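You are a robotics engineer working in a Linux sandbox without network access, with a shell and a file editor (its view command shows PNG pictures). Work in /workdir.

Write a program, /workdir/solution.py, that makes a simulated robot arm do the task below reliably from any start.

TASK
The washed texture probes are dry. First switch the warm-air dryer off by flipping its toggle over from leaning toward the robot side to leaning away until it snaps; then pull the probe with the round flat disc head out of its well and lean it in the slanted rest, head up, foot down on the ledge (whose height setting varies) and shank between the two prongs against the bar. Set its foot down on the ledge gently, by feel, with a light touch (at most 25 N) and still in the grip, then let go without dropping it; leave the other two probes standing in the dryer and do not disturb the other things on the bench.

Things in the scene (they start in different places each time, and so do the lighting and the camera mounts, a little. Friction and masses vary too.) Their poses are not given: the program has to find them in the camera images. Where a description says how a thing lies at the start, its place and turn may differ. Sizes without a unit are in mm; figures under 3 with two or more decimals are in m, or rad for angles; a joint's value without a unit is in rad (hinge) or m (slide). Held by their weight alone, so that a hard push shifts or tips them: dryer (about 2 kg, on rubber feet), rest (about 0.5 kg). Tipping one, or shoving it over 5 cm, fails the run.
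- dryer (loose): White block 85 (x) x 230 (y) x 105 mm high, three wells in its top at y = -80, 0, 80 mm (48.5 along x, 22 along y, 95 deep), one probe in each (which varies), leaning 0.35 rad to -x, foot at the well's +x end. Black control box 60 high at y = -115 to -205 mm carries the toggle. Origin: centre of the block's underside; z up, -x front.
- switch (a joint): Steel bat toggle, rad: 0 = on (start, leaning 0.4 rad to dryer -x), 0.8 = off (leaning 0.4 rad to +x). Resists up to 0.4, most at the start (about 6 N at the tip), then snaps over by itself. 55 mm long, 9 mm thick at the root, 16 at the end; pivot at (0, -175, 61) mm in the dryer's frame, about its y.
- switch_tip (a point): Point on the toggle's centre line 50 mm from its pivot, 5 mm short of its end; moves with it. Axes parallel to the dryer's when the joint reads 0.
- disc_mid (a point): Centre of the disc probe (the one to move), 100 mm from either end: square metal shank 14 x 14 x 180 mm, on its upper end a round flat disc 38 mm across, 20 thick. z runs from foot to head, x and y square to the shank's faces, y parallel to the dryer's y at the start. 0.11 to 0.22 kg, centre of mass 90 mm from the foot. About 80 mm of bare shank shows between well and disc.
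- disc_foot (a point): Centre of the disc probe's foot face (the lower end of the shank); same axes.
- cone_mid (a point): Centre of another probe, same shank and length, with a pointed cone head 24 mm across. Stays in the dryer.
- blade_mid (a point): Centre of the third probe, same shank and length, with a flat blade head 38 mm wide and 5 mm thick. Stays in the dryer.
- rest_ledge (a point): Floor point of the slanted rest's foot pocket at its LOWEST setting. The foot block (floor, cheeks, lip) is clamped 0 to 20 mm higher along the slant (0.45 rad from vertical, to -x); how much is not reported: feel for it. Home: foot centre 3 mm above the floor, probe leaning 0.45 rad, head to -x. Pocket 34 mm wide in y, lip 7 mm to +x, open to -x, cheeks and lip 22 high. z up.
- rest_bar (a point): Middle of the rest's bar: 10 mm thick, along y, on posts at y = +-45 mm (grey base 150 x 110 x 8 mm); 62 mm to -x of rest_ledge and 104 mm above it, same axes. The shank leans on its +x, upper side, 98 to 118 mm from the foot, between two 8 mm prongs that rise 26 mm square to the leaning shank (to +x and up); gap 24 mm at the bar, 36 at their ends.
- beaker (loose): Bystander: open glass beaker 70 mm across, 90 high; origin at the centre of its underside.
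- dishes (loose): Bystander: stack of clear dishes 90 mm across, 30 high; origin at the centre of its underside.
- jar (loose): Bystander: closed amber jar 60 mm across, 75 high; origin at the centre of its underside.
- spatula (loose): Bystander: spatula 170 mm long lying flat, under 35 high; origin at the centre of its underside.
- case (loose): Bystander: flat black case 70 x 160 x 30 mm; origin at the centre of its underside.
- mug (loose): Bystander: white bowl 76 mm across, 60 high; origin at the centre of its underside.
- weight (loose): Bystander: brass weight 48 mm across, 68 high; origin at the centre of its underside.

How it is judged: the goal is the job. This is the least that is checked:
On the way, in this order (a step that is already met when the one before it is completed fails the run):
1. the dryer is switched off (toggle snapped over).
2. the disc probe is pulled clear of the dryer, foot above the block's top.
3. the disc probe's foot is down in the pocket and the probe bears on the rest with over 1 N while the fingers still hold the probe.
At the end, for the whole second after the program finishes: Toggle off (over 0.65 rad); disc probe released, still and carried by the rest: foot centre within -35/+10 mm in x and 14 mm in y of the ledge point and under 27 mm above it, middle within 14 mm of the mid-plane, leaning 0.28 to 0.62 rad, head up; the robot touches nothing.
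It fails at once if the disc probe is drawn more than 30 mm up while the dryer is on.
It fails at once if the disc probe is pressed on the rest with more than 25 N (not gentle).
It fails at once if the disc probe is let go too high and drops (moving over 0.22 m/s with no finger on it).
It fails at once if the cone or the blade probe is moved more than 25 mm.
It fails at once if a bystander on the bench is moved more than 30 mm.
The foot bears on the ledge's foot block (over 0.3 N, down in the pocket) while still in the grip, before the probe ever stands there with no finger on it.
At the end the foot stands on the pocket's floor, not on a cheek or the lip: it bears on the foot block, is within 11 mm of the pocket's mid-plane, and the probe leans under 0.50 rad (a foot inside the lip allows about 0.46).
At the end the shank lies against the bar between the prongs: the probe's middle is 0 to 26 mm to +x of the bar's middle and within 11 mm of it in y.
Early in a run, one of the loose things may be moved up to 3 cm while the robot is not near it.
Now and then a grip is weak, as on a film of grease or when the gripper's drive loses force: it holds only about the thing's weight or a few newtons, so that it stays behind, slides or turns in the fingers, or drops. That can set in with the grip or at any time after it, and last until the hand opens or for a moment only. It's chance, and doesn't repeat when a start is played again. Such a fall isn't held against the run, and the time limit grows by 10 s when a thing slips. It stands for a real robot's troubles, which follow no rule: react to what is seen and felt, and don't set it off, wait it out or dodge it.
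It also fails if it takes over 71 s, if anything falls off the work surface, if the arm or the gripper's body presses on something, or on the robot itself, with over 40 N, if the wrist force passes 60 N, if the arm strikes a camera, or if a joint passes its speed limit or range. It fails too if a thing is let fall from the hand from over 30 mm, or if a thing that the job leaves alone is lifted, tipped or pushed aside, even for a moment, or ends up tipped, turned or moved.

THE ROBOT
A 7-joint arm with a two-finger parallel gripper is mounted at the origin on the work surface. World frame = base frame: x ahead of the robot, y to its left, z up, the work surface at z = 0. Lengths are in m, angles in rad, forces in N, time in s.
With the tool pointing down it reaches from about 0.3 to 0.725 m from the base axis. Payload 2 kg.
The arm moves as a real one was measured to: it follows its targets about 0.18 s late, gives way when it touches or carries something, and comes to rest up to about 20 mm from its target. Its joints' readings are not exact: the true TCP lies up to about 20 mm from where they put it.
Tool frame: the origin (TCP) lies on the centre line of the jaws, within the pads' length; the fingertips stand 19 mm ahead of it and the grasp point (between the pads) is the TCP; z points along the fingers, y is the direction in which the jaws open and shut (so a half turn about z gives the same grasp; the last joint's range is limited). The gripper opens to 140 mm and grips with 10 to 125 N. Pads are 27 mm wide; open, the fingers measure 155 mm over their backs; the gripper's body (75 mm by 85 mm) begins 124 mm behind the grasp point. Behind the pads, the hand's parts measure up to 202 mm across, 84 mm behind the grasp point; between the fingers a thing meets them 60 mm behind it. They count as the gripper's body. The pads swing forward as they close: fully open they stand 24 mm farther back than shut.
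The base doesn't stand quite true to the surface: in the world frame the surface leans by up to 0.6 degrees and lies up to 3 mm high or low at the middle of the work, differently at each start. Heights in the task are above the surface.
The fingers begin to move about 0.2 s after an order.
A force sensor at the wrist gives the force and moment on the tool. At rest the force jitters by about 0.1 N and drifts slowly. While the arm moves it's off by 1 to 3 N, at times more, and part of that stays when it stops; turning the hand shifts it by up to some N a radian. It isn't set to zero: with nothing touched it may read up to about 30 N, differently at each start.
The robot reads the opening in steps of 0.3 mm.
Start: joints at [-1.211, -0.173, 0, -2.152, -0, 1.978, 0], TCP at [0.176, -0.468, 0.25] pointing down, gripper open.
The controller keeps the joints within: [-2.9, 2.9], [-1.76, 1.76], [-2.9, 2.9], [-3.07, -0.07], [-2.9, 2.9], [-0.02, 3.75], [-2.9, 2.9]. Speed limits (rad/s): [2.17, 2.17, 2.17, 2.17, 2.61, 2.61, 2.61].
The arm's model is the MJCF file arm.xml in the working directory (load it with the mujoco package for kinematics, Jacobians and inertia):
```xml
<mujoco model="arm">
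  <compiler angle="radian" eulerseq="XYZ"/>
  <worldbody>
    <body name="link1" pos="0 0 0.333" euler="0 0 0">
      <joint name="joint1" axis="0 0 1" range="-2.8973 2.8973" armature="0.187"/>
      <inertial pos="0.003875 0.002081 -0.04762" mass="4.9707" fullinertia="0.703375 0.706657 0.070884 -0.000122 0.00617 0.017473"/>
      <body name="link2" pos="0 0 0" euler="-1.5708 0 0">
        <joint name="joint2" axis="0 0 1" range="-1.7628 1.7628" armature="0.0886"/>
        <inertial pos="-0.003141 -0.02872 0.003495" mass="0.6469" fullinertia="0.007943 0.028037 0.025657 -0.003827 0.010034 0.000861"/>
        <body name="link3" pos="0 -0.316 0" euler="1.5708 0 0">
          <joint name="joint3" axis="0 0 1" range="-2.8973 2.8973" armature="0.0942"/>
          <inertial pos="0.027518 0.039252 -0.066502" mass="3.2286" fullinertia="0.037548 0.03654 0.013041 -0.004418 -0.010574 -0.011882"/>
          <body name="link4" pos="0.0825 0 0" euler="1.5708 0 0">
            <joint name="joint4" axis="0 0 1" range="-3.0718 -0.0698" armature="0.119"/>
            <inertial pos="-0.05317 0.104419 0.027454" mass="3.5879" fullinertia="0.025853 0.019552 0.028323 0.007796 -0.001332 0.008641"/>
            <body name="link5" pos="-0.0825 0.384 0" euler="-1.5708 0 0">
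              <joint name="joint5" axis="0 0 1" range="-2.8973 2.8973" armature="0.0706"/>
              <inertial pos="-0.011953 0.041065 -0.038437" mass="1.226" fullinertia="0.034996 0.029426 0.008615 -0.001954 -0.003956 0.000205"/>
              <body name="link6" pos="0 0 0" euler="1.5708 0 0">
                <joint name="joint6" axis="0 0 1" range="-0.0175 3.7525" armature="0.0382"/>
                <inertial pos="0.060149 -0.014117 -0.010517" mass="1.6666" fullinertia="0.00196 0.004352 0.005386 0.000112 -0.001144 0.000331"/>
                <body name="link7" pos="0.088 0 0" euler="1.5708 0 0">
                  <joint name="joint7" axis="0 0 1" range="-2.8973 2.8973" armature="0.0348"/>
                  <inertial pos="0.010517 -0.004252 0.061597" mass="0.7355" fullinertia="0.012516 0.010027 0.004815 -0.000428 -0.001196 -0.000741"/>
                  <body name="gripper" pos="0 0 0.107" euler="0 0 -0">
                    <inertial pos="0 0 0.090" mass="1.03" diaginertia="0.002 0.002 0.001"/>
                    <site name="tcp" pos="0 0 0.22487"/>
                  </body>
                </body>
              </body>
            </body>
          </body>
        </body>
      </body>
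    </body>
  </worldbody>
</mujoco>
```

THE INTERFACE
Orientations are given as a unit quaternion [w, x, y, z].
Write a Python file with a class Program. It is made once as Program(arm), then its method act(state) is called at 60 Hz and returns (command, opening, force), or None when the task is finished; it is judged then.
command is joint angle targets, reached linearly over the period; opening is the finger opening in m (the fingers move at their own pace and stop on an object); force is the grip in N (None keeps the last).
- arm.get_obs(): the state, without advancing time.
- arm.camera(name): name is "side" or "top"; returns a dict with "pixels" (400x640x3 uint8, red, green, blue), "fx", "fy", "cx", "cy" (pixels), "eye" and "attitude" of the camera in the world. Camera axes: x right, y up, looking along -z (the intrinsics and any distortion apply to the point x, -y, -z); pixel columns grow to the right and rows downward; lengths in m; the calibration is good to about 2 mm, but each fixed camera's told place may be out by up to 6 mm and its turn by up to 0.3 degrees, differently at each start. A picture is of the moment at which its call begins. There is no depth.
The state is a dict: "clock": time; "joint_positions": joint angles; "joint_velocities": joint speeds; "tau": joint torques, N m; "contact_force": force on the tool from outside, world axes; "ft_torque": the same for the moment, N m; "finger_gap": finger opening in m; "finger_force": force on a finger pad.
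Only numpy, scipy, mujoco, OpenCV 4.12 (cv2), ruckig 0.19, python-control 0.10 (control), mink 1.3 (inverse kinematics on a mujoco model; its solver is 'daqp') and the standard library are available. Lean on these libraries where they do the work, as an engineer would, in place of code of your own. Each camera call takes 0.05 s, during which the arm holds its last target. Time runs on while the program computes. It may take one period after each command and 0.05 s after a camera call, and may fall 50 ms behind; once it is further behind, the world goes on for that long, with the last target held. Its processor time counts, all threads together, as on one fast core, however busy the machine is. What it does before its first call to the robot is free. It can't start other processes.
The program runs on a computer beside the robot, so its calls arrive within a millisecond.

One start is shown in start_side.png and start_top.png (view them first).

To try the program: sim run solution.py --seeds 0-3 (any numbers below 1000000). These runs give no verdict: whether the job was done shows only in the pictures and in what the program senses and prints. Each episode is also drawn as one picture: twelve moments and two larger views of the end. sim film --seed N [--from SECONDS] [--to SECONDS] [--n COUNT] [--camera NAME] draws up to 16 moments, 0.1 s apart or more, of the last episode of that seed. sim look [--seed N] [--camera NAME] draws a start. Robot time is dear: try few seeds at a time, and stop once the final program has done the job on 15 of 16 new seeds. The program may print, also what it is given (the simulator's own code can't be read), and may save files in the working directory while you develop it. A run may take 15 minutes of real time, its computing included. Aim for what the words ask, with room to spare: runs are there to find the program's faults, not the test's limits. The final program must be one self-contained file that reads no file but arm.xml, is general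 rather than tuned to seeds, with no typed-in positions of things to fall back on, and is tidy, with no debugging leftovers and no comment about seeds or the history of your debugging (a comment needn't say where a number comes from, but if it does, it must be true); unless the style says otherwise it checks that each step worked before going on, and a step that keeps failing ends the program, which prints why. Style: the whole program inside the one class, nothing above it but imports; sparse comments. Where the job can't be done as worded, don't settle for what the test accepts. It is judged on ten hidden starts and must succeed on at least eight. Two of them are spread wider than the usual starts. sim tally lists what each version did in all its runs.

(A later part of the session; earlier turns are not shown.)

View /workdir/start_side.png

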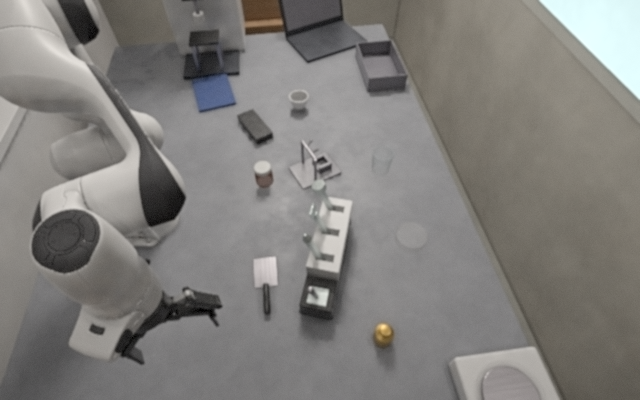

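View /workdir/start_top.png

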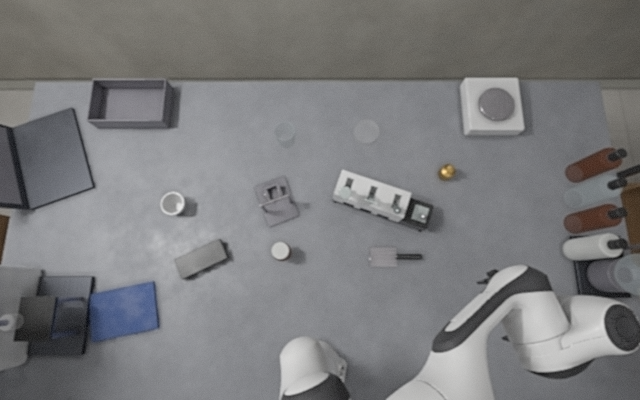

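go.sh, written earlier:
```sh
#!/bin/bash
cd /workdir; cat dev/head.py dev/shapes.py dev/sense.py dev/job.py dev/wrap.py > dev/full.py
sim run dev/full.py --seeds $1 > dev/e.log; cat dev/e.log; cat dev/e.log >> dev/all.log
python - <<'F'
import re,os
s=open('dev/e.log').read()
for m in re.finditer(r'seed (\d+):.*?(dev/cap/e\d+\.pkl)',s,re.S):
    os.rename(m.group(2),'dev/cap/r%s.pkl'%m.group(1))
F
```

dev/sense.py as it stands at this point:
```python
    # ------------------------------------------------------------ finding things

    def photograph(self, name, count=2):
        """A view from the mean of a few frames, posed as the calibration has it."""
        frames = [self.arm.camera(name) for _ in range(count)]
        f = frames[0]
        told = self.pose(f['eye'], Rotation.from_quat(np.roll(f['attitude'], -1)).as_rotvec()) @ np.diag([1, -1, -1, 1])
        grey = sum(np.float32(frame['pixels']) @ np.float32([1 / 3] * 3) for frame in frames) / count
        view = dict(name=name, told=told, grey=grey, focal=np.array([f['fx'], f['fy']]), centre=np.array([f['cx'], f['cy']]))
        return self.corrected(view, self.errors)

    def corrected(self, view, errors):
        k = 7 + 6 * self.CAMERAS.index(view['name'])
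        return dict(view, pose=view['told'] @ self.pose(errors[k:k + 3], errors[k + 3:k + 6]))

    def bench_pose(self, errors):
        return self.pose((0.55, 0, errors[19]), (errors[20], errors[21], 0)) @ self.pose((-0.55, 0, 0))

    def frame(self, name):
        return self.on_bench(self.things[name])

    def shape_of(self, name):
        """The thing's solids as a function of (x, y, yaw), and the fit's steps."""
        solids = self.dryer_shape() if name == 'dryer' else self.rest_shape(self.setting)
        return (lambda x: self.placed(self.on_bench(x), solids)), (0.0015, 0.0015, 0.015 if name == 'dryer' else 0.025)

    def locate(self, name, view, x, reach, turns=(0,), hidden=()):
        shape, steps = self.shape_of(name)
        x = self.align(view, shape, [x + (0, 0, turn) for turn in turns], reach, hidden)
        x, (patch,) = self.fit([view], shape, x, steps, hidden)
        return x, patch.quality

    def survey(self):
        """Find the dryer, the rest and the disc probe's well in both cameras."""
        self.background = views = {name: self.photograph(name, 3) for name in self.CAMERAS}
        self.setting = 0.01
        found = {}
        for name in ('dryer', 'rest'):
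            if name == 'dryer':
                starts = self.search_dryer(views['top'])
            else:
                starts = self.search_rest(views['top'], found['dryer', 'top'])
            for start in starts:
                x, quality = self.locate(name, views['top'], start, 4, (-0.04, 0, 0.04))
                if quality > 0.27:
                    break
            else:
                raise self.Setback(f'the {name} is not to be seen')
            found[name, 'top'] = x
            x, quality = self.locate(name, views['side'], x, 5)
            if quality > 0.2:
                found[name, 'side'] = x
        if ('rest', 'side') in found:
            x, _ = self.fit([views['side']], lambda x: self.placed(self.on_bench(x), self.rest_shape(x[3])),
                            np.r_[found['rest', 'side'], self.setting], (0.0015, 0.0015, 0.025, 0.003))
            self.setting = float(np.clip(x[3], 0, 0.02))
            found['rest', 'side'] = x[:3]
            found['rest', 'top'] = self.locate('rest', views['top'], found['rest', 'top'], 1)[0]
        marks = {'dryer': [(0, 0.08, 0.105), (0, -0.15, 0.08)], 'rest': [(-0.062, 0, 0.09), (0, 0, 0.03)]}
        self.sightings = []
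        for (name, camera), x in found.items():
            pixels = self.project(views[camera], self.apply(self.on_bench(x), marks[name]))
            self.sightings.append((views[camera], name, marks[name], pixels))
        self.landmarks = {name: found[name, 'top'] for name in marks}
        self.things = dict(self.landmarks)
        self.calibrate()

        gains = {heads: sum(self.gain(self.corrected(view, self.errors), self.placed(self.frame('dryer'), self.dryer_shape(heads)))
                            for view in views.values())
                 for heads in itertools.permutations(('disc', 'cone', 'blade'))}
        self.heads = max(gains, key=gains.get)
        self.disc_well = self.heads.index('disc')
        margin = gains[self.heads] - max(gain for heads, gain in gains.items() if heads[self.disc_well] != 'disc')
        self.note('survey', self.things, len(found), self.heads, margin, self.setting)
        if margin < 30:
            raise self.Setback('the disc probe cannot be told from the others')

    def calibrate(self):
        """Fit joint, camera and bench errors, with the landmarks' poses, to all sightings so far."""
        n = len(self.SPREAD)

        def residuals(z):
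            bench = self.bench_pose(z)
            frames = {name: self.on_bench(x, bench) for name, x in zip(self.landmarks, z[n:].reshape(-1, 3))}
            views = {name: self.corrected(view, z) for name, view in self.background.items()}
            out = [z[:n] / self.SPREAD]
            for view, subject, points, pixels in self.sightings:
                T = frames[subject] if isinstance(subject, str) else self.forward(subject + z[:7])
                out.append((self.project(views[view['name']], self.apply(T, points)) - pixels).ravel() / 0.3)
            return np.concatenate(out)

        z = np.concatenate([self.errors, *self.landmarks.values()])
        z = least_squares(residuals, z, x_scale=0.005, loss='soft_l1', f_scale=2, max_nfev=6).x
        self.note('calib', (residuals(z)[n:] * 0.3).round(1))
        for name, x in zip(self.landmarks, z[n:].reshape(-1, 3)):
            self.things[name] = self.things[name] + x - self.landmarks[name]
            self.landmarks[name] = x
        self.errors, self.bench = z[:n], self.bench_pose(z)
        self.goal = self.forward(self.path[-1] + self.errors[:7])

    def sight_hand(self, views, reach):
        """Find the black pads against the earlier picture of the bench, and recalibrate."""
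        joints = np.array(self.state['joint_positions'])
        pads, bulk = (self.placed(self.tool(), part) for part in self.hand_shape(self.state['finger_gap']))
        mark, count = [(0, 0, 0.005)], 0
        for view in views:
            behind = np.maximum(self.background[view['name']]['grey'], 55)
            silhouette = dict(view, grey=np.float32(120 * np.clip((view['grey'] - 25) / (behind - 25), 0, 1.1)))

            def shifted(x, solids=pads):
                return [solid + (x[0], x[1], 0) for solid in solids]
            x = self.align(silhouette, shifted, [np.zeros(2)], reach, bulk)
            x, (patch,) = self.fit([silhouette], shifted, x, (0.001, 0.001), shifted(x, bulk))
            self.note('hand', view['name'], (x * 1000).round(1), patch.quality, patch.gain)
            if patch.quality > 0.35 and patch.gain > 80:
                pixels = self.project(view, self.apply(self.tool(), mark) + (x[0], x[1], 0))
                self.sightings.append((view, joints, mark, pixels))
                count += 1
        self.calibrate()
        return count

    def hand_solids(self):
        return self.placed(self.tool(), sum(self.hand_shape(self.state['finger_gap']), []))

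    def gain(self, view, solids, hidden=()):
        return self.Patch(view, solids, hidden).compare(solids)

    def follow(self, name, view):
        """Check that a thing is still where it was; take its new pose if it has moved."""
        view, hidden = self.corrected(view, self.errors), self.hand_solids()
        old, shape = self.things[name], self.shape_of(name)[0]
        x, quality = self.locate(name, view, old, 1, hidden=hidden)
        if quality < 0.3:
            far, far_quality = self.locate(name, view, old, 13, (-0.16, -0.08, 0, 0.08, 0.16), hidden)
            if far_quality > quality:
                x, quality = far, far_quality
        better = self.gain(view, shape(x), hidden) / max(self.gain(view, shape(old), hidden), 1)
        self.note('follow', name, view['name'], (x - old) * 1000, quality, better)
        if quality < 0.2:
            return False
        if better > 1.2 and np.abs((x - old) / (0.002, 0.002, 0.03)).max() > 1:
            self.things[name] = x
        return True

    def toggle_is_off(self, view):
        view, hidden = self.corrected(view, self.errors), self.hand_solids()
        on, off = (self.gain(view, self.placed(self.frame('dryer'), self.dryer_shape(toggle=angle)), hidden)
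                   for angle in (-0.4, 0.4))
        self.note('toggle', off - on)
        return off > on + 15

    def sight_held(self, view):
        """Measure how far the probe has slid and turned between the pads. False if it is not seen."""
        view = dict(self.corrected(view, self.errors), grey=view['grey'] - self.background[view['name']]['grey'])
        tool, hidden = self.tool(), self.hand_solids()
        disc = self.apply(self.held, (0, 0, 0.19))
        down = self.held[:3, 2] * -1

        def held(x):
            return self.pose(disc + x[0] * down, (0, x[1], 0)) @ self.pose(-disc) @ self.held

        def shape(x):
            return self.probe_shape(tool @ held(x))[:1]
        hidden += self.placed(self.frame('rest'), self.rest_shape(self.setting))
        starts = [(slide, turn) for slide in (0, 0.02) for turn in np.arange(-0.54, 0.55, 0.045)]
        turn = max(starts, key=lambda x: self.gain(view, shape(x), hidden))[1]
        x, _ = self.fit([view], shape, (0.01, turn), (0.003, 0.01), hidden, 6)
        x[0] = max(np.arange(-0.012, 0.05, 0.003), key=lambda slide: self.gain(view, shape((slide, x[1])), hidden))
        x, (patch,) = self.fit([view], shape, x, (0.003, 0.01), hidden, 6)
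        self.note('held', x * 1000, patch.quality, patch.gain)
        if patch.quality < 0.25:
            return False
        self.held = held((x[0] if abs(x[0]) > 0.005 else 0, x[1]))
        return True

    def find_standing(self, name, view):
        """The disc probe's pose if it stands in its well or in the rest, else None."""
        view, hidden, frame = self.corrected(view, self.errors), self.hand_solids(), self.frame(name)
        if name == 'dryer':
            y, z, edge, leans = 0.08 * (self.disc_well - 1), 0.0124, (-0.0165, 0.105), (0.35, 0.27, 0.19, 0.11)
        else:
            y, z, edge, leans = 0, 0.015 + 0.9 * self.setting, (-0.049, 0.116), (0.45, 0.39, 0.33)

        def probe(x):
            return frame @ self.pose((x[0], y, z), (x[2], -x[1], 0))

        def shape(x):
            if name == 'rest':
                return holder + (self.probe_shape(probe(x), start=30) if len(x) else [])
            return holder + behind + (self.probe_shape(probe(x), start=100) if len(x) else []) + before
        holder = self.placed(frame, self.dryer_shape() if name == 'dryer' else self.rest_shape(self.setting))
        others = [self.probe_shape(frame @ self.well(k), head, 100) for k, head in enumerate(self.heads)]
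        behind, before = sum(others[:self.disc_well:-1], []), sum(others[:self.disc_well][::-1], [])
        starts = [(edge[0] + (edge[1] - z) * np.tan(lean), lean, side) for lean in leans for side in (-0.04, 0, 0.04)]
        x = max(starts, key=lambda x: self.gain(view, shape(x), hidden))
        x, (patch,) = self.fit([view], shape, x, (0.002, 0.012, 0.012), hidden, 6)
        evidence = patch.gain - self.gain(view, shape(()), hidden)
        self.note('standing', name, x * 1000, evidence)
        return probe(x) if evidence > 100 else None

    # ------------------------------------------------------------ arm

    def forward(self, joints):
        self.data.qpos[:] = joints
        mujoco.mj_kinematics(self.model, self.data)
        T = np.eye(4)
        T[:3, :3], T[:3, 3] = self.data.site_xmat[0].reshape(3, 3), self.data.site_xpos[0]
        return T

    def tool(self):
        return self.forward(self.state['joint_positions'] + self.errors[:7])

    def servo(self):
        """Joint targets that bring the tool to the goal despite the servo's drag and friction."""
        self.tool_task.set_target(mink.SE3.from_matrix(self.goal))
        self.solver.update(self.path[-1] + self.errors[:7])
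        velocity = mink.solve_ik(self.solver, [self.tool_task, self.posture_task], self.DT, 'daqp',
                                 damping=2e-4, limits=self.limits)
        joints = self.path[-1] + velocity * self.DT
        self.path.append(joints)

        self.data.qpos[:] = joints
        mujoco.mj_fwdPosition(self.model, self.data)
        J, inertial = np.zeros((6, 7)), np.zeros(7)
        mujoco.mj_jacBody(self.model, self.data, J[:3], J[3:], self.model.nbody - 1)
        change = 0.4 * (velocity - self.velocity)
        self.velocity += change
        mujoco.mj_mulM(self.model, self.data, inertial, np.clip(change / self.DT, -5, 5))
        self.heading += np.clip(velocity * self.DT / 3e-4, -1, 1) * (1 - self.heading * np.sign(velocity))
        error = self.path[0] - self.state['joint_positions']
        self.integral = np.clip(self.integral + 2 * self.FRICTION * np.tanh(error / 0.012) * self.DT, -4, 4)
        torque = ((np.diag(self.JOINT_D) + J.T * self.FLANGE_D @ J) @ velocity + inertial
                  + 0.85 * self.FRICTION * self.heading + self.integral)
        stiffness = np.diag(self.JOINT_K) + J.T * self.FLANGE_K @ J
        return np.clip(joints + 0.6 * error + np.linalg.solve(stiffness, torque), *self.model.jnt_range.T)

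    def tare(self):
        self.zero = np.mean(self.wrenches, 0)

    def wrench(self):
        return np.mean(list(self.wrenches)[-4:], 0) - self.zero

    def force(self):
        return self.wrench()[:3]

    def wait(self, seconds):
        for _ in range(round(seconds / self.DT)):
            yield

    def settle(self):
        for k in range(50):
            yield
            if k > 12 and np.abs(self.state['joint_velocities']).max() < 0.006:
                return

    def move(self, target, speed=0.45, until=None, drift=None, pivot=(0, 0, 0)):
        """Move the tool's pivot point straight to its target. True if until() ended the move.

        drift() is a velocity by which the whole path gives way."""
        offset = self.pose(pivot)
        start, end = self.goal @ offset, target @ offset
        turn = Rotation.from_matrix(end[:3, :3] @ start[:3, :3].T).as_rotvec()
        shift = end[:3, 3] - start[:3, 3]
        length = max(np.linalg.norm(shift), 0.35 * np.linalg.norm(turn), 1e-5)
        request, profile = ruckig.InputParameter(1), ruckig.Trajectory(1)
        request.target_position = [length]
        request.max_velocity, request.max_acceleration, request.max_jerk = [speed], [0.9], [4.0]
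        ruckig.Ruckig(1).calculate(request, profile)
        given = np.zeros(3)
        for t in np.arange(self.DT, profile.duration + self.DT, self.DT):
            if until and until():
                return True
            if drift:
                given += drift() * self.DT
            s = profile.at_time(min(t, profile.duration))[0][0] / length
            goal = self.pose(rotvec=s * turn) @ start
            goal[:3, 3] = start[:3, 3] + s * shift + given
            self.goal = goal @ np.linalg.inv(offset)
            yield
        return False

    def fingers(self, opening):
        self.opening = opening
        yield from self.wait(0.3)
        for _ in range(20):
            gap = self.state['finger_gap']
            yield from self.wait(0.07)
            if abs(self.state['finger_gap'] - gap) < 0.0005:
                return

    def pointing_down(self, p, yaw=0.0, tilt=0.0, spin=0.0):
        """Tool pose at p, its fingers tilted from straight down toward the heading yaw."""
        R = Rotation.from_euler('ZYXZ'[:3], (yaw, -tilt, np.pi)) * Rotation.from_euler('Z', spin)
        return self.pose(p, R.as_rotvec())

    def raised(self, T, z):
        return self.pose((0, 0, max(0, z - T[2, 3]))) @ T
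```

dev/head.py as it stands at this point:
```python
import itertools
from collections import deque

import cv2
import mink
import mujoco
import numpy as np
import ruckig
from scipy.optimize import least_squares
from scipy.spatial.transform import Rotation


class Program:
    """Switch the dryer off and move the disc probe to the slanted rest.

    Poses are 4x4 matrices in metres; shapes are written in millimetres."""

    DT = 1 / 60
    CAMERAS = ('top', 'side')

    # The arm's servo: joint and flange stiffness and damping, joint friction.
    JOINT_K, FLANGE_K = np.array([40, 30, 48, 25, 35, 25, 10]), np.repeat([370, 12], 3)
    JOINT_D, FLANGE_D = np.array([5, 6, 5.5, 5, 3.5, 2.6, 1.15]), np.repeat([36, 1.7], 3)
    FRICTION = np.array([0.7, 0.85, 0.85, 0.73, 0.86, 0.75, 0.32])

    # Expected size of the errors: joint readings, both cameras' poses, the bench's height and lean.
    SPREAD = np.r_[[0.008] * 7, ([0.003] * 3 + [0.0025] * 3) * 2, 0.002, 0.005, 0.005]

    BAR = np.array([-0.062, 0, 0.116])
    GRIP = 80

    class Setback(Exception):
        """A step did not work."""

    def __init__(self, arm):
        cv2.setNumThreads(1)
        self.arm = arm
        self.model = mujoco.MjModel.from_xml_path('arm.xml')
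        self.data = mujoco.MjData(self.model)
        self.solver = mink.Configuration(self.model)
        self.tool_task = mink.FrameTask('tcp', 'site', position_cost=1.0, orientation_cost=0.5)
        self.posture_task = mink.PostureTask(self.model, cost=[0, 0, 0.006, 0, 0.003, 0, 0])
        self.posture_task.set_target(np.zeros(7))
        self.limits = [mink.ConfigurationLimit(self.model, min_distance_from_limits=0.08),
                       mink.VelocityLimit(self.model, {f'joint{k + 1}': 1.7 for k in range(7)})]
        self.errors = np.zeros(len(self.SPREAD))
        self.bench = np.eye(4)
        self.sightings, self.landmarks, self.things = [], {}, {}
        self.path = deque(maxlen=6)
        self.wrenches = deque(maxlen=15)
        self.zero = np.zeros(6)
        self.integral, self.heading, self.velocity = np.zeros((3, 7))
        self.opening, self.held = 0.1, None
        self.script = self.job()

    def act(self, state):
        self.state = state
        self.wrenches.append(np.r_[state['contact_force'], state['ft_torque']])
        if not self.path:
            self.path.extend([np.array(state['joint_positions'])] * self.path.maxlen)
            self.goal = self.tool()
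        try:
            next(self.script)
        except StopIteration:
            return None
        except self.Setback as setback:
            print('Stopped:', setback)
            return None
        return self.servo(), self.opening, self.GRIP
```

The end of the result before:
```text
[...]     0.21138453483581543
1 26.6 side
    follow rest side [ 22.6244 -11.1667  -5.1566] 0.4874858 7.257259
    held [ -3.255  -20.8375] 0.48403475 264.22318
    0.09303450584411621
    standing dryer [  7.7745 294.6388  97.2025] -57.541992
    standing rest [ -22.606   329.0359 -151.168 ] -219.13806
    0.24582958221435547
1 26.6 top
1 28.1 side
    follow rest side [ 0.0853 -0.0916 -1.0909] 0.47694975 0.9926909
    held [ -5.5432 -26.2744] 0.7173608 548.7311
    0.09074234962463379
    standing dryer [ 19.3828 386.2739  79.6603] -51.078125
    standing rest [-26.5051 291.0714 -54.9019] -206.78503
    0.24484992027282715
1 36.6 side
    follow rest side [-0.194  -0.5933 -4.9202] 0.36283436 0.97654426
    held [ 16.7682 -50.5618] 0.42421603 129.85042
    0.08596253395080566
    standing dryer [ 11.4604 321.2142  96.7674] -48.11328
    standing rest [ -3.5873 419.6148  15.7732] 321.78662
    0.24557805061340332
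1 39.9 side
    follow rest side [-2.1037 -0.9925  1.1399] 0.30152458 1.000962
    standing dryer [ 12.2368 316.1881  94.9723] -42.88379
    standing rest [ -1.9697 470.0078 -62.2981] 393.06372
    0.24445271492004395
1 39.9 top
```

```bash
cd /workdir; python - <<'E'
s=open('dev/sense.py').read()
s=s.replace('''        better = self.gain(view, shape(x), hidden) / max(self.gain(view, shape(old), hidden), 1)
        self.note('follow', name, view['name'], (x - old) * 1000, quality, better)
        if quality < 0.2:
            return False
        if better > 1.2 and''','''        gain = self.gain(view, shape(x), hidden)
        self.note('follow', name, view['name'], (x - old) * 1000, quality, gain, self.gain(view, shape(old), hidden))
        if quality < 0.22 or gain < 300:
            return False
        if gain > 1.2 * self.gain(view, shape(old), hidden) and''')
s=s.replace('''(-0.0165, 0.105), (0.35, 0.27, 0.19, 0.11)''','''(-0.0242, 0.105, 0.0076), (0.35, 0.27, 0.19, 0.11)''')
s=s.replace('''(-0.049, 0.116), (0.45, 0.39, 0.33)''','''(-0.062, 0.116, 0.012), (0.45, 0.39, 0.33, 0.27)''')
s=s.replace('''            return frame @ self.pose((x[0], y, z), (x[2], -x[1], 0))''','''            foot = edge[0] + (edge[1] - z) * np.tan(x[0]) + edge[2] / np.cos(x[0])
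            return frame @ self.pose((foot, y, z), (x[1], -x[0], 0))''')
s=s.replace('''[(edge[0] + (edge[1] - z) * np.tan(lean), lean, side) for''','''[(lean, side) for''').replace("(0.002, 0.012, 0.012), hidden, 6)","(0.015, 0.012), hidden, 6)")
s=s.replace("evidence > 100","evidence > 130")
s=s.replace("Rotation.from_euler('ZYXZ'[:3],","Rotation.from_euler('ZYX',")
s=s.replace("        self.note('calib', (residuals(z)[n:] * 0.3).round(1))\n","        self.note('calib', np.abs(residuals(z)[n:] * 0.3).max(), (residuals(z)[-2:] * 0.3).round(1))\n")
open('dev/sense.py','w').write(s)
s=open('dev/head.py').read()
s=s.replace('''        try:
            next(self.script)
''','''        try:
            if self.held is not None and state['finger_gap'] < 0.008:
                self.held = None
                self.script.throw(self.Setback('the probe slipped out of the fingers'))
            else:
                next(self.script)
''')
open('dev/head.py','w').write(s)
E
cat > dev/job.py <<'E'
    # ------------------------------------------------------------ the job

    def note(self, *a):
        pass

    def job(self):
        yield
        yield from self.insist(self.look_around)
        for name in ('dryer', 'rest'):
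            yield from self.show_hand(name)
        yield from self.insist(self.switch_off)
        self.lost = False
        yield from self.insist(self.transfer, 4)
        print('Done: the dryer is off and the disc probe leans in the rest.')

    def insist(self, step, tries=3):
        for left in reversed(range(tries)):
            try:
                return (yield from step())
            except self.Setback as setback:
                if not left:
                    raise
                print(f'Trying again at {self.state["clock"]:.1f} s: {setback}')

    def look_around(self):
        yield from self.wait(0.05)
        self.survey()

    def show_hand(self, name):
        """Hold the fingers out near a thing, where both cameras see them."""
        x, y = self.things[name][:2]
        for aside, reach in ((0, 0.55), (0.15, 0.52), (-0.15, 0.58)):
            bearing = np.arctan2(y, x) + aside
            yield from self.move(self.pointing_down((reach * np.cos(bearing), reach * np.sin(bearing), 0.29), bearing, 0.9))
            yield from self.settle()
            if self.sight_hand([self.photograph(camera) for camera in self.CAMERAS], 12) == 2:
                return
        raise self.Setback('the fingers are not to be seen in both cameras')

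    def check(self, name):
        """Look at the hand and at a thing before working on it."""
        yield from self.settle()
        view = self.photograph('side', 3)
        self.sight_hand([view], 4)
        if not self.follow(name, view):
            here = self.goal
            yield from self.move(self.raised(here, 0.42))
            yield from self.move(self.pose(rotvec=(0, 0, 0.6 if name == 'dryer' else -0.6)) @ self.goal)
            yield from self.settle()
            if not any(self.follow(name, self.photograph(camera)) for camera in self.CAMERAS):
                raise self.Setback(f'the {name} is no longer to be seen')
            yield from self.move(self.raised(here, 0.42))
            yield from self.move(here)
            yield from self.settle()
            view = self.photograph('side', 3)
        return view

    def switch_off(self):
        def pusher(x, z):
            tip = self.pointing_down((x, -0.175, z), 0, 0.15, np.pi / 2)
            return self.frame('dryer') @ tip @ self.pose((0, 0, -0.019))

        def snapped():
            nonlocal peak
            push = -self.force() @ self.frame('dryer')[:3, 0]
            peak = max(peak, push)
            return push > 14 or push < min(1.5, peak - 3)
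        self.opening = 0
        yield from self.move(self.raised(self.goal, 0.29))
        yield from self.move(pusher(-0.075, 0.26))
        yield from self.check('dryer')
        yield from self.move(pusher(-0.052, 0.135), 0.3)
        self.tare()
        peak = 0
        if not (yield from self.move(pusher(-0.052, 0.094), 0.1, lambda: self.force()[2] > 6)):
            yield from self.move(pusher(-0.005, 0.099), 0.035, snapped)
        self.note('peak', peak)
        yield from self.move(self.pose(self.frame('dryer')[:3, :3] @ (-0.02, 0, 0.03)) @ self.goal)
        yield from self.move(self.raised(self.goal, 0.27))
        yield from self.hover(self.frame('dryer') @ self.well(self.disc_well))
        if not self.toggle_is_off((yield from self.check('dryer'))):
            raise self.Setback('the toggle did not snap over')

    def grasp_on(self, probe, back=0.0):
        """Tool pose in line with the probe, the disc deep between the pads."""
        return probe @ self.pose((0, 0, 0.17 + back), (np.pi, 0, 0))

    def hover(self, probe):
        self.opening = 0.06
        yield from self.move(self.grasp_on(probe, 0.11))

    def transfer(self):
        if self.held is None:
            if self.lost:
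                yield from self.recover()
            else:
                self.lost = True
                yield from self.draw('dryer', self.frame('dryer') @ self.well(self.disc_well))
        yield from self.set_down()
        yield from self.fingers(0.07)
        self.held = None
        yield from self.move(self.goal @ self.pose((0, 0, -0.13)), 0.25)
        yield from self.settle()
        view = self.photograph('side', 3)
        self.follow('rest', view)
        if self.find_standing('rest', view) is None:
            raise self.Setback('the probe is not standing in the rest')

    def recover(self):
        yield from self.fingers(0.06)
        yield from self.move(self.raised(self.goal @ self.pose((0, 0, -0.07)), 0.28))
        yield from self.wait(0.4)
        view = self.photograph('side', 3)
        self.photograph('top')
        for name in ('dryer', 'rest'):
            probe = self.find_standing(name, view)
            if probe is not None:
                yield from self.hover(probe)
                return (yield from self.draw(name, probe))
        raise self.Setback('the probe is not to be found')

    def give(self, direction, threshold):
        """A velocity that yields to the force along the direction."""
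        push = self.force() @ direction
        return direction * np.clip(0.006 * (push - np.clip(push, -threshold, threshold)), -0.015, 0.015)

    def draw(self, name, probe):
        """Grip the standing probe by its disc and lift it clear."""
        yield from self.move(self.grasp_on(probe, 0.06), 0.25)
        self.tare()
        if (yield from self.move(self.grasp_on(probe), 0.08, lambda: np.linalg.norm(self.force()) > 6)):
            raise self.Setback('the fingers bumped into something on the way to the disc')
        yield from self.wait(0.25)
        self.tare()
        yield from self.fingers(0)
        self.note('gap', self.state['finger_gap'], self.force(), self.state['finger_force'])
        if not 0.032 < self.state['finger_gap'] < 0.041:
            raise self.Setback('the fingers did not close on the disc')
        self.held = np.linalg.inv(self.grasp_on(np.eye(4)))
        R = self.frame(name)[:3, :3]
        if (yield from self.move(self.pose(R @ (-0.02, 0, 0.115)) @ self.goal, 0.12,
                                 lambda: np.linalg.norm(self.force()) > 14, lambda: self.give(R[:, 1], 2))):
            self.held = None
            raise self.Setback('the probe is stuck')

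    def leaning(self, length, gap):
        """Tool pose that holds the probe a gap off the bar, with the given length of it below the bar."""
        probe = self.pose(self.BAR, (0, -self.LEAN, 0)) @ self.pose((0.012 + gap, 0, -length))
        return self.frame('rest') @ probe @ np.linalg.inv(self.held)

    def foot(self):
        return (np.linalg.inv(self.frame('rest')) @ self.tool() @ self.held)[:3, 3]

    LEAN = 0.39

    def set_down(self):
        """Feel for the bar between the prongs, then slide down along it to the ledge."""
        above = self.pose((0, 0, 0.08)) @ self.leaning(0.06, 0.06)
        if np.linalg.norm(above[:2, 3] - self.goal[:2, 3]) > 0.1:
            height = self.goal[2, 3] + 0.225 - (self.goal @ self.held)[2, 3]
            yield from self.move(self.raised(self.goal, height))
            yield from self.move(self.raised(above, height))
        yield from self.move(above)
        if not self.sight_held((yield from self.check('rest'))):
            self.note('NOT SEEN')
        yield from self.move(self.leaning(0.06, 0.06), 0.25)
        yield from self.move(self.leaning(0.06, 0.04), 0.15)
        yield from self.wait(0.3)
        self.tare()
        R = self.frame('rest')[:3, :3] @ self.pose(rotvec=(0, -self.LEAN, 0))[:3, :3]
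        normal, across, up = R.T

        def bar_force():
            lever = self.apply(self.frame('rest'), self.BAR) - self.apply(self.goal, (0, 0, -0.225))
            return self.wrench()[3:] @ across / (np.cross(lever, normal) @ across)

        def sideways():
            return self.give(across, 0.7)
        try:
            if (yield from self.move(self.leaning(0.06, 0.007), 0.035, lambda: bar_force() > 1.5, sideways)):
                raise self.Setback('the shank met something short of the bar')
            felt = yield from self.move(self.pose(-0.014 * normal) @ self.goal, 0.009, lambda: bar_force() > 0.65, sideways)
            self.note('bar', felt, (np.linalg.inv(self.leaning(0.06, 0)) @ self.tool())[:3, 3] * 1000, self.wrench())
            back = normal @ (self.tool()[:3, 3] - self.goal[:3, 3]) + (0.0025 if felt else 0.007)
            yield from self.move(self.pose(back * normal) @ self.goal, 0.03)
            while self.force()[2] < 1.3:
                if self.foot()[2] < 0.006:
                    raise self.Setback('the foot found no ledge')
                depth = (self.foot()[2] - 0.003) / up[2]
                yield from self.move(self.pose(-depth * up) @ self.goal, 0.018, lambda: self.force()[2] > 2, sideways)
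                yield from self.wait(0.35)
            self.note('floor', self.foot() * 1000, 'expected', 14.7 + 900 * self.setting, self.wrench())
            if self.foot()[2] > 0.042:
                raise self.Setback('the foot stopped above the ledge')
        except self.Setback:
            if self.held is not None:
                yield from self.move(self.pose(0.01 * normal + 0.03 * up) @ self.goal, 0.08)
                yield from self.move(self.leaning(0.05, 0.05), 0.1)
            raise
        probe = self.goal @ self.held
        pivot = self.pose(probe[:3, 3], -0.022 * across) @ self.pose(-probe[:3, 3])
        yield from self.move(pivot @ self.goal, 0.015)
        yield from self.wait(0.15)
        self.note('w', self.wrench())
        self.held = None
E
dev/go.sh 2-7 | cut -c1-170
```

```text
seed 2: ran (37.25 s, 1.18 s of it while the program computed)
  peaks (forces smoothed over 0.04 s; joint_speed as a share of its limit): {'wrist_N': 11.11, 'joint_speed': 0.56}
  printed:
    1.0 calib 0.095 [ 0.1 -0.1]
    1.0 survey {'dryer': array([ 0.621, -0.162, -0.545]), 'rest': array([0.636, 0.257, 0.112])} 4 ('blade', 'disc', 'cone') 596.792 0.0
    3.9 hand top [-0.9  5.5] 0.439 234.597
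    3.9 hand side [2.2 0.8] 0.734 1334.165
    3.9 calib 0.287 [-0.3  0. ]
    6.1 hand top [ 0.2 -2.4] 0.454 328.669
    6.1 hand side [-1.1 -6.1] 0.747 732.358
    6.2 calib 0.421 [ 0.1 -0.3]
    9.9 hand side [2.9 8.9] 0.649 340.335
    9.9 calib 0.35 [0.  0.2]
    9.9 follow dryer side [-0.026 -0.05  -0.209] 0.353 4048.314 4051.627
    13.2 peak 10.71
    17.2 hand side [ 2.2 -0.6] 0.846 1169.785
    17.2 calib 0.638 [-0.6 -0.1]
    17.3 follow dryer side [ 0.027 -0.254 -0.028] 0.369 4192.242 4143.702
    17.3 toggle 178.307
    19.8 gap 0.036 [-0.735  0.271  0.974] 78.278
    24.8 hand side [ 1.  -4.2] 0.419 281.327
    24.8 calib 0.56 [-0.2 -0.3]
    24.8 follow rest side [14.836 10.188 -7.344] 0.522 2026.983 555.057
    24.9 held [ -2.414 -17.941] 0.71 742.857
    29.1 bar True [-3.058  0.357 -0.237] [ 0.714  0.003  0.044  0.002 -0.222 -0.003]
    33.0 floor [-6.1    0.553 15.06 ] expected 14.7 [-0.579 -0.02   1.427 -0.041 -0.034 -0.018]
    33.8 w [-0.485 -0.055  1.773  0.002 -0.027 -0.003]
    35.8 follow rest side [-0.6    0.686 11.484] 0.387 1560.151 1526.17
    35.9 standing rest [427.879  -7.669] 638.778
    Done: the dryer is off and the disc probe leans in the rest.
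    dev/cap/e1799215566348454.pkl
seed 3: ran (39.3 s, 1.5 s of it while the program computed)
  peaks (forces smoothed over 0.04 s; joint_speed as a share of its limit): {'wrist_N': 10.3, 'joint_speed': 0.99}
  printed:
    1.2 calib 0.182 [-0.  -0.2]
    1.2 survey {'dryer': array([ 0.454, -0.224, -0.018]), 'rest': array([ 0.555,  0.357, -0.097])} 4 ('blade', 'cone', 'disc') 424.981 0.002
    3.9 hand top [-5.1  3.9] 0.632 365.395
    3.9 hand side [-1.5  0.1] 0.737 1515.804
    3.9 calib 0.417 [-0.3  0.1]
    6.9 hand top [-6.3 -2.6] 0.257 212.946
    6.9 hand side [ -2.8 -13.1] 0.669 419.826
    6.9 calib 0.529 [ 0.  -0.4]
    8.4 hand top [ 1.3 -3.5] 0.395 313.623
    8.4 hand side [ 1.  -0.4] 0.603 292.323
    8.4 calib 0.514 [-0.1  0.1]
    11.8 hand side [8.8 7.7] 0.402 147.929
    11.8 calib 1.049 [-0.9  0.9]
    11.9 follow dryer side [-0.07   0.522  0.116] 0.463 4605.298 4614.09
    15.2 peak 10.336
    19.6 hand side [-1.7  2.8] 0.745 957.475
    19.6 calib 0.775 [0.8 0.1]
    19.7 follow dryer side [-0.273 -0.198  0.017] 0.423 4741.994 4861.946
    19.7 toggle 197.587
    22.2 gap 0.036 [-0.664  0.123  1.069] 78.296
    27.5 hand side [4.  0.6] 0.189 152.46
    27.5 calib 0.775 [0.8 0.1]
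    27.7 follow rest side [20.846 -9.235  0.582] 0.46 1388.753 166.214
    27.8 held [ 4.862 39.565] 0.539 595.962
    31.8 bar True [-1.318  0.294  0.105] [ 0.551 -0.181 -0.104 -0.046 -0.226 -0.003]
    35.0 floor [-9.488  0.958 26.332] expected 16.354 [-0.423  0.032  1.358 -0.066 -0.005 -0.016]
    35.8 w [-0.256 -0.316  2.136 -0.164 -0.074 -0.055]
    37.8 follow rest side [ -0.376  -0.965 -16.721] 0.342 977.813 1020.017
    37.9 standing rest [417.368 -20.993] 382.682
    Done: the dryer is off and the disc probe leans in the rest.
    dev/cap/e1799215568221999.pkl
seed 4: ran (37.35 s, 1.47 s of it while the program computed)
  peaks (forces smoothed over 0.04 s; joint_speed as a share of its limit): {'wrist_N': 10.28, 'joint_speed': 0.55}
  printed:
    1.1 calib 0.15 [0.1 0.1]
    1.2 survey {'dryer': array([ 0.697, -0.017, -0.212]), 'rest': array([0.602, 0.312, 0.316])} 4 ('disc', 'blade', 'cone') 654.033 0.004
    4.3 hand top [-12.5  -0.1] 0.49 316.151
    4.3 hand side [ -7.  -10.2] 0.389 518.93
    4.3 calib 0.42 [-0.4  0.1]
    6.4 hand top [-0.5 -1.4] 0.416 325.882
    6.4 hand side [-2.5  1.2] 0.857 711.585
    6.4 calib 0.598 [0.3 0.1]
    9.7 hand side [2.5 6.1] 0.655 267.974
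    9.7 calib 0.505 [-0.1  0.1]
    9.8 follow dryer side [-0.131  0.013  0.434] 0.459 3218.735 3192.819
    13.0 peak 10.012
    17.0 hand side [0.1 0.6] 0.695 496.138
    17.0 calib 0.509 [-0.   0.1]
    17.1 follow dryer side [-0.168  0.03   1.877] 0.404 3066.226 3053.456
    17.1 toggle 67.784
    19.6 gap 0.036 [-0.771  0.204  0.752] 78.311
    24.6 hand side [-2.2 -1. ] 0.493 317.044
    24.6 calib 0.555 [ 0.3 -0.1]
    24.8 follow rest side [16.712 -9.32   4.161] 0.591 1052.467 210.703
    24.9 held [ -3.065 -12.048] 0.541 374.652
    29.1 bar True [-2.423  0.362 -0.289] [ 0.8    0.213  0.191  0.064 -0.224  0.003]
    32.9 floor [-4.206  0.558 18.03 ] expected 18.039 [-0.982 -0.513  3.275 -0.008 -0.079 -0.012]
    33.7 w [-1.55  -1.031  4.739 -0.077  0.059 -0.018]
    35.8 follow rest side [0.056 0.167 9.637] 0.53 954.198 951.449
    36.0 standing rest [434.043   4.386] 296.818
    Done: the dryer is off and the disc probe leans in the rest.
    dev/cap/e1799215565220698.pkl
seed 5: ran (36.65 s, 1.53 s of it while the program computed)
  peaks (forces smoothed over 0.04 s; joint_speed as a share of its limit): {'wrist_N': 11.23, 'joint_speed': 0.55}
  printed:
    1.1 calib 0.213 [0.2 0.1]
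    1.2 survey {'dryer': array([ 0.623, -0.038, -0.14 ]), 'rest': array([0.543, 0.319, 0.225])} 4 ('cone', 'disc', 'blade') 759.331 0.017
    4.2 hand top [-9.9  0.6] 0.541 390.732
    4.2 hand side [-6.6 -3.8] 0.749 1210.497
    4.2 calib 0.472 [-0.5  0.1]
    6.4 hand top [-6.5 -7.2] 0.375 316.579
    6.4 hand side [ 0.2 -4.2] 0.687 508.043
    6.5 calib 0.97 [-0.4  0.2]
    10.0 hand side [3.6 5. ] 0.693 346.128
    10.0 calib 0.857 [-0.1  0.1]
    10.1 follow dryer side [-0.007 -0.893  0.996] 0.363 3089.144 2914.291
    13.4 peak 10.511
    17.4 hand side [0.1 0.8] 0.782 756.738
    17.4 calib 0.873 [-0.   0.1]
    17.4 follow dryer side [-0.611 -0.678  3.919] 0.325 3273.608 3218.64
    17.4 toggle 112.243
    19.9 gap 0.036 [-0.571  0.366  0.726] 78.264
    24.9 hand side [1.3 2.3] 0.422 261.881
    24.9 calib 1.022 [-0.1  0.2]
    25.1 follow rest side [-27.93   12.209  14.436] 0.467 1495.752 184.3
    25.2 held [ -2.757 -10.647] 0.523 397.293
    29.4 bar True [-3.255  0.156 -0.357] [ 0.511  0.165 -0.205  0.038 -0.229 -0.003]
    32.3 floor [-13.346   0.584  31.923] expected 29.814 [-0.515 -0.348  1.595 -0.052 -0.018 -0.019]
    33.1 w [-1.06  -0.667  2.309 -0.163  0.091 -0.067]
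    35.2 follow rest side [-0.599  0.884  6.114] 0.348 1142.512 1136.433
    35.3 standing rest [439.269 -23.24 ] 911.869
    Done: the dryer is off and the disc probe leans in the rest.
    dev/cap/e1799215564037139.pkl
seed 6: ran (57.96 s, 1.59 s of it while the program computed)
  peaks (forces smoothed over 0.04 s; joint_speed as a share of its limit): {'wrist_N': 11.13, 'joint_speed': 0.88}
  printed:
    0.8 calib 0.396 [-0.1  0. ]
    0.9 survey {'dryer': array([ 0.475, -0.189, -0.347]), 'rest': array([0.561, 0.318, 0.28 ])} 4 ('blade', 'disc', 'cone') 419.572 0.002
    3.7 hand top [-7.3  7.6] 0.547 389.567
    3.7 hand side [-1.9 -0.2] 0.515 1015.683
    3.7 calib 0.52 [-0.5  0.1]
    6.5 hand top [-1.6 -2.3] 0.47 358.132
    6.5 hand side [-1.4 -4.7] 0.773 647.949
    6.5 calib 0.501 [ 0.  -0.1]
    10.2 hand side [0.8 5.3] 0.697 472.246
    10.2 calib 0.536 [0.  0.1]
    10.2 follow dryer side [-0.508 -0.009 -0.549] 0.465 4127.677 4053.996
    13.5 peak 10.272
    17.9 hand side [3.2 1. ] 0.454 603.557
    17.9 calib 0.89 [-0.9  0.1]
    18.0 follow dryer side [-0.869  0.118  3.06 ] 0.48 4357.374 4162.871
    18.0 toggle 157.447
    20.4 gap 0.036 [-0.805  0.467  1.423] 78.266
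    25.7 hand side [-1.3 -3. ] 0.403 316.37
    25.7 calib 0.953 [ 0.2 -0.3]
    25.8 follow rest side [23.951 -2.594 -6.144] 0.523 1152.242 149.121
    25.9 held [ -6.647 -19.819] 0.664 422.041
    30.2 bar True [-3.986  0.221 -0.352] [ 0.336  0.364 -0.113  0.055 -0.219 -0.011]
    33.9 floor [-10.127   0.414  25.67 ] expected 16.77 [-1.158 -0.579  2.684 -0.082 -0.051 -0.046]
    34.7 w [-0.884 -0.134  2.49  -0.005 -0.014 -0.002]
    36.7 follow rest side [-0.351 -0.579 -3.091] 0.452 907.853 906.015
    36.8 standing rest [457.43  -37.461] 127.742
    Trying again at 36.6 s: the probe is not standing in the rest
    38.8 standing dryer [  89.661 -114.825] 94.475
    38.9 standing rest [465.093 -35.927] 163.277
    42.3 gap 0.036 [-1.23  -0.522  1.657] 78.261
    45.2 hand side [-1.1 -4.1] 0.258 246.585
    45.2 calib 0.953 [ 0.2 -0.3]
    45.3 follow rest side [-0.044 -0.403 -5.922] 0.515 1142.141 1141.335
    45.4 held [-11.658 -37.352] 0.7 452.52
    49.7 bar True [-3.802  0.139 -0.343] [ 0.453  0.071  0.073  0.043 -0.218 -0.011]
    53.5 floor [-9.624  0.384 24.403] expected 16.77 [-0.671 -0.09   2.766 -0.058 -0.089 -0.03 ]
    54.3 w [-0.807 -0.1    2.898 -0.085 -0.032 -0.036]
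    56.5 follow rest side [-0.19  -1.13  -9.254] 0.451 893.966 884.373
    56.6 standing rest [437.708 -31.693] 151.686
    Done: the dryer is off and the disc probe leans in the rest.
    dev/cap/e1799215706056487.pkl
seed 7: ran (38.0 s, 1.25 s of it while the program computed)
  peaks (forces smoothed over 0.04 s; joint_speed as a share of its limit): {'wrist_N': 10.35, 'joint_speed': 0.55}
  printed:
    1.0 calib 0.497 [-0.1 -0.2]
    1.1 survey {'dryer': array([ 0.677, -0.05 , -0.073]), 'rest': array([ 0.606,  0.246, -0.016])} 4 ('blade', 'cone', 'disc') 431.548 0.005
    4.1 hand top [-19.    5.5] 0.201 90.495
    4.1 hand side [-6.8 -7.3] 0.567 906.929
    4.1 calib 0.236 [-0.2 -0. ]
    5.8 hand top [-3.6 -1.4] 0.56 278.52
    5.8 hand side [-0.7 -1.7] 0.53 842.268
    5.8 calib 0.575 [ 0. -0.]
    8.0 hand top [-2.1 -0.5] 0.571 378.183
    8.0 hand side [-0.3 -2.3] 0.795 665.287
    8.0 calib 0.328 [-0.1 -0.2]
    11.3 hand side [1.  6.4] 0.65 303.241
    11.3 calib 0.337 [0.1 0.1]
    11.4 follow dryer side [-0.679 -0.64   2.874] 0.393 2485.0 2416.098
    14.6 peak 10.333
    18.8 hand side [0.4 0.4] 0.769 526.967
    18.8 calib 0.338 [-0.1  0.1]
    18.8 follow dryer side [-0.106 -0.223 -2.518] 0.352 3215.032 3220.084
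    18.8 toggle 179.939
    21.3 gap 0.036 [-0.756  0.316  1.108] 78.261
    26.0 hand side [ 0.3 -0.8] 0.547 368.04
    26.0 calib 0.333 [-0.1 -0.1]
    26.1 follow rest side [-13.921  -7.121   4.43 ] 0.657 1571.97 237.177
    26.2 held [ -5.996 -15.738] 0.641 546.608
    30.2 bar True [-1.434  0.105 -0.334] [ 0.553  0.264  0.046 -0.016 -0.222  0.004]
    33.7 floor [-6.116  1.512 24.44 ] expected 18.916 [-1.159  0.023  3.003 -0.073 -0.08  -0.028]
    34.5 w [-1.763 -0.331  4.47  -0.254 -0.014 -0.109]
    36.5 follow rest side [-0.998  0.365 -0.174] 0.489 1221.37 1223.657
    36.6 standing rest [463.676 -17.858] 377.231
    Done: the dryer is off and the disc probe leans in the rest.
    dev/cap/e1799215656761969.pkl
seed 2 drawn, picture: /workdir/pics/film_34_2.png
seed 3 drawn, picture: /workdir/pics/film_34_3.png
seed 4 drawn, picture: /workdir/pics/film_34_4.png
seed 5 drawn, picture: /workdir/pics/film_34_5.png
seed 6 drawn, picture: /workdir/pics/film_34_6.png
seed 7 drawn, picture: /workdir/pics/film_34_7.png
6 run
```

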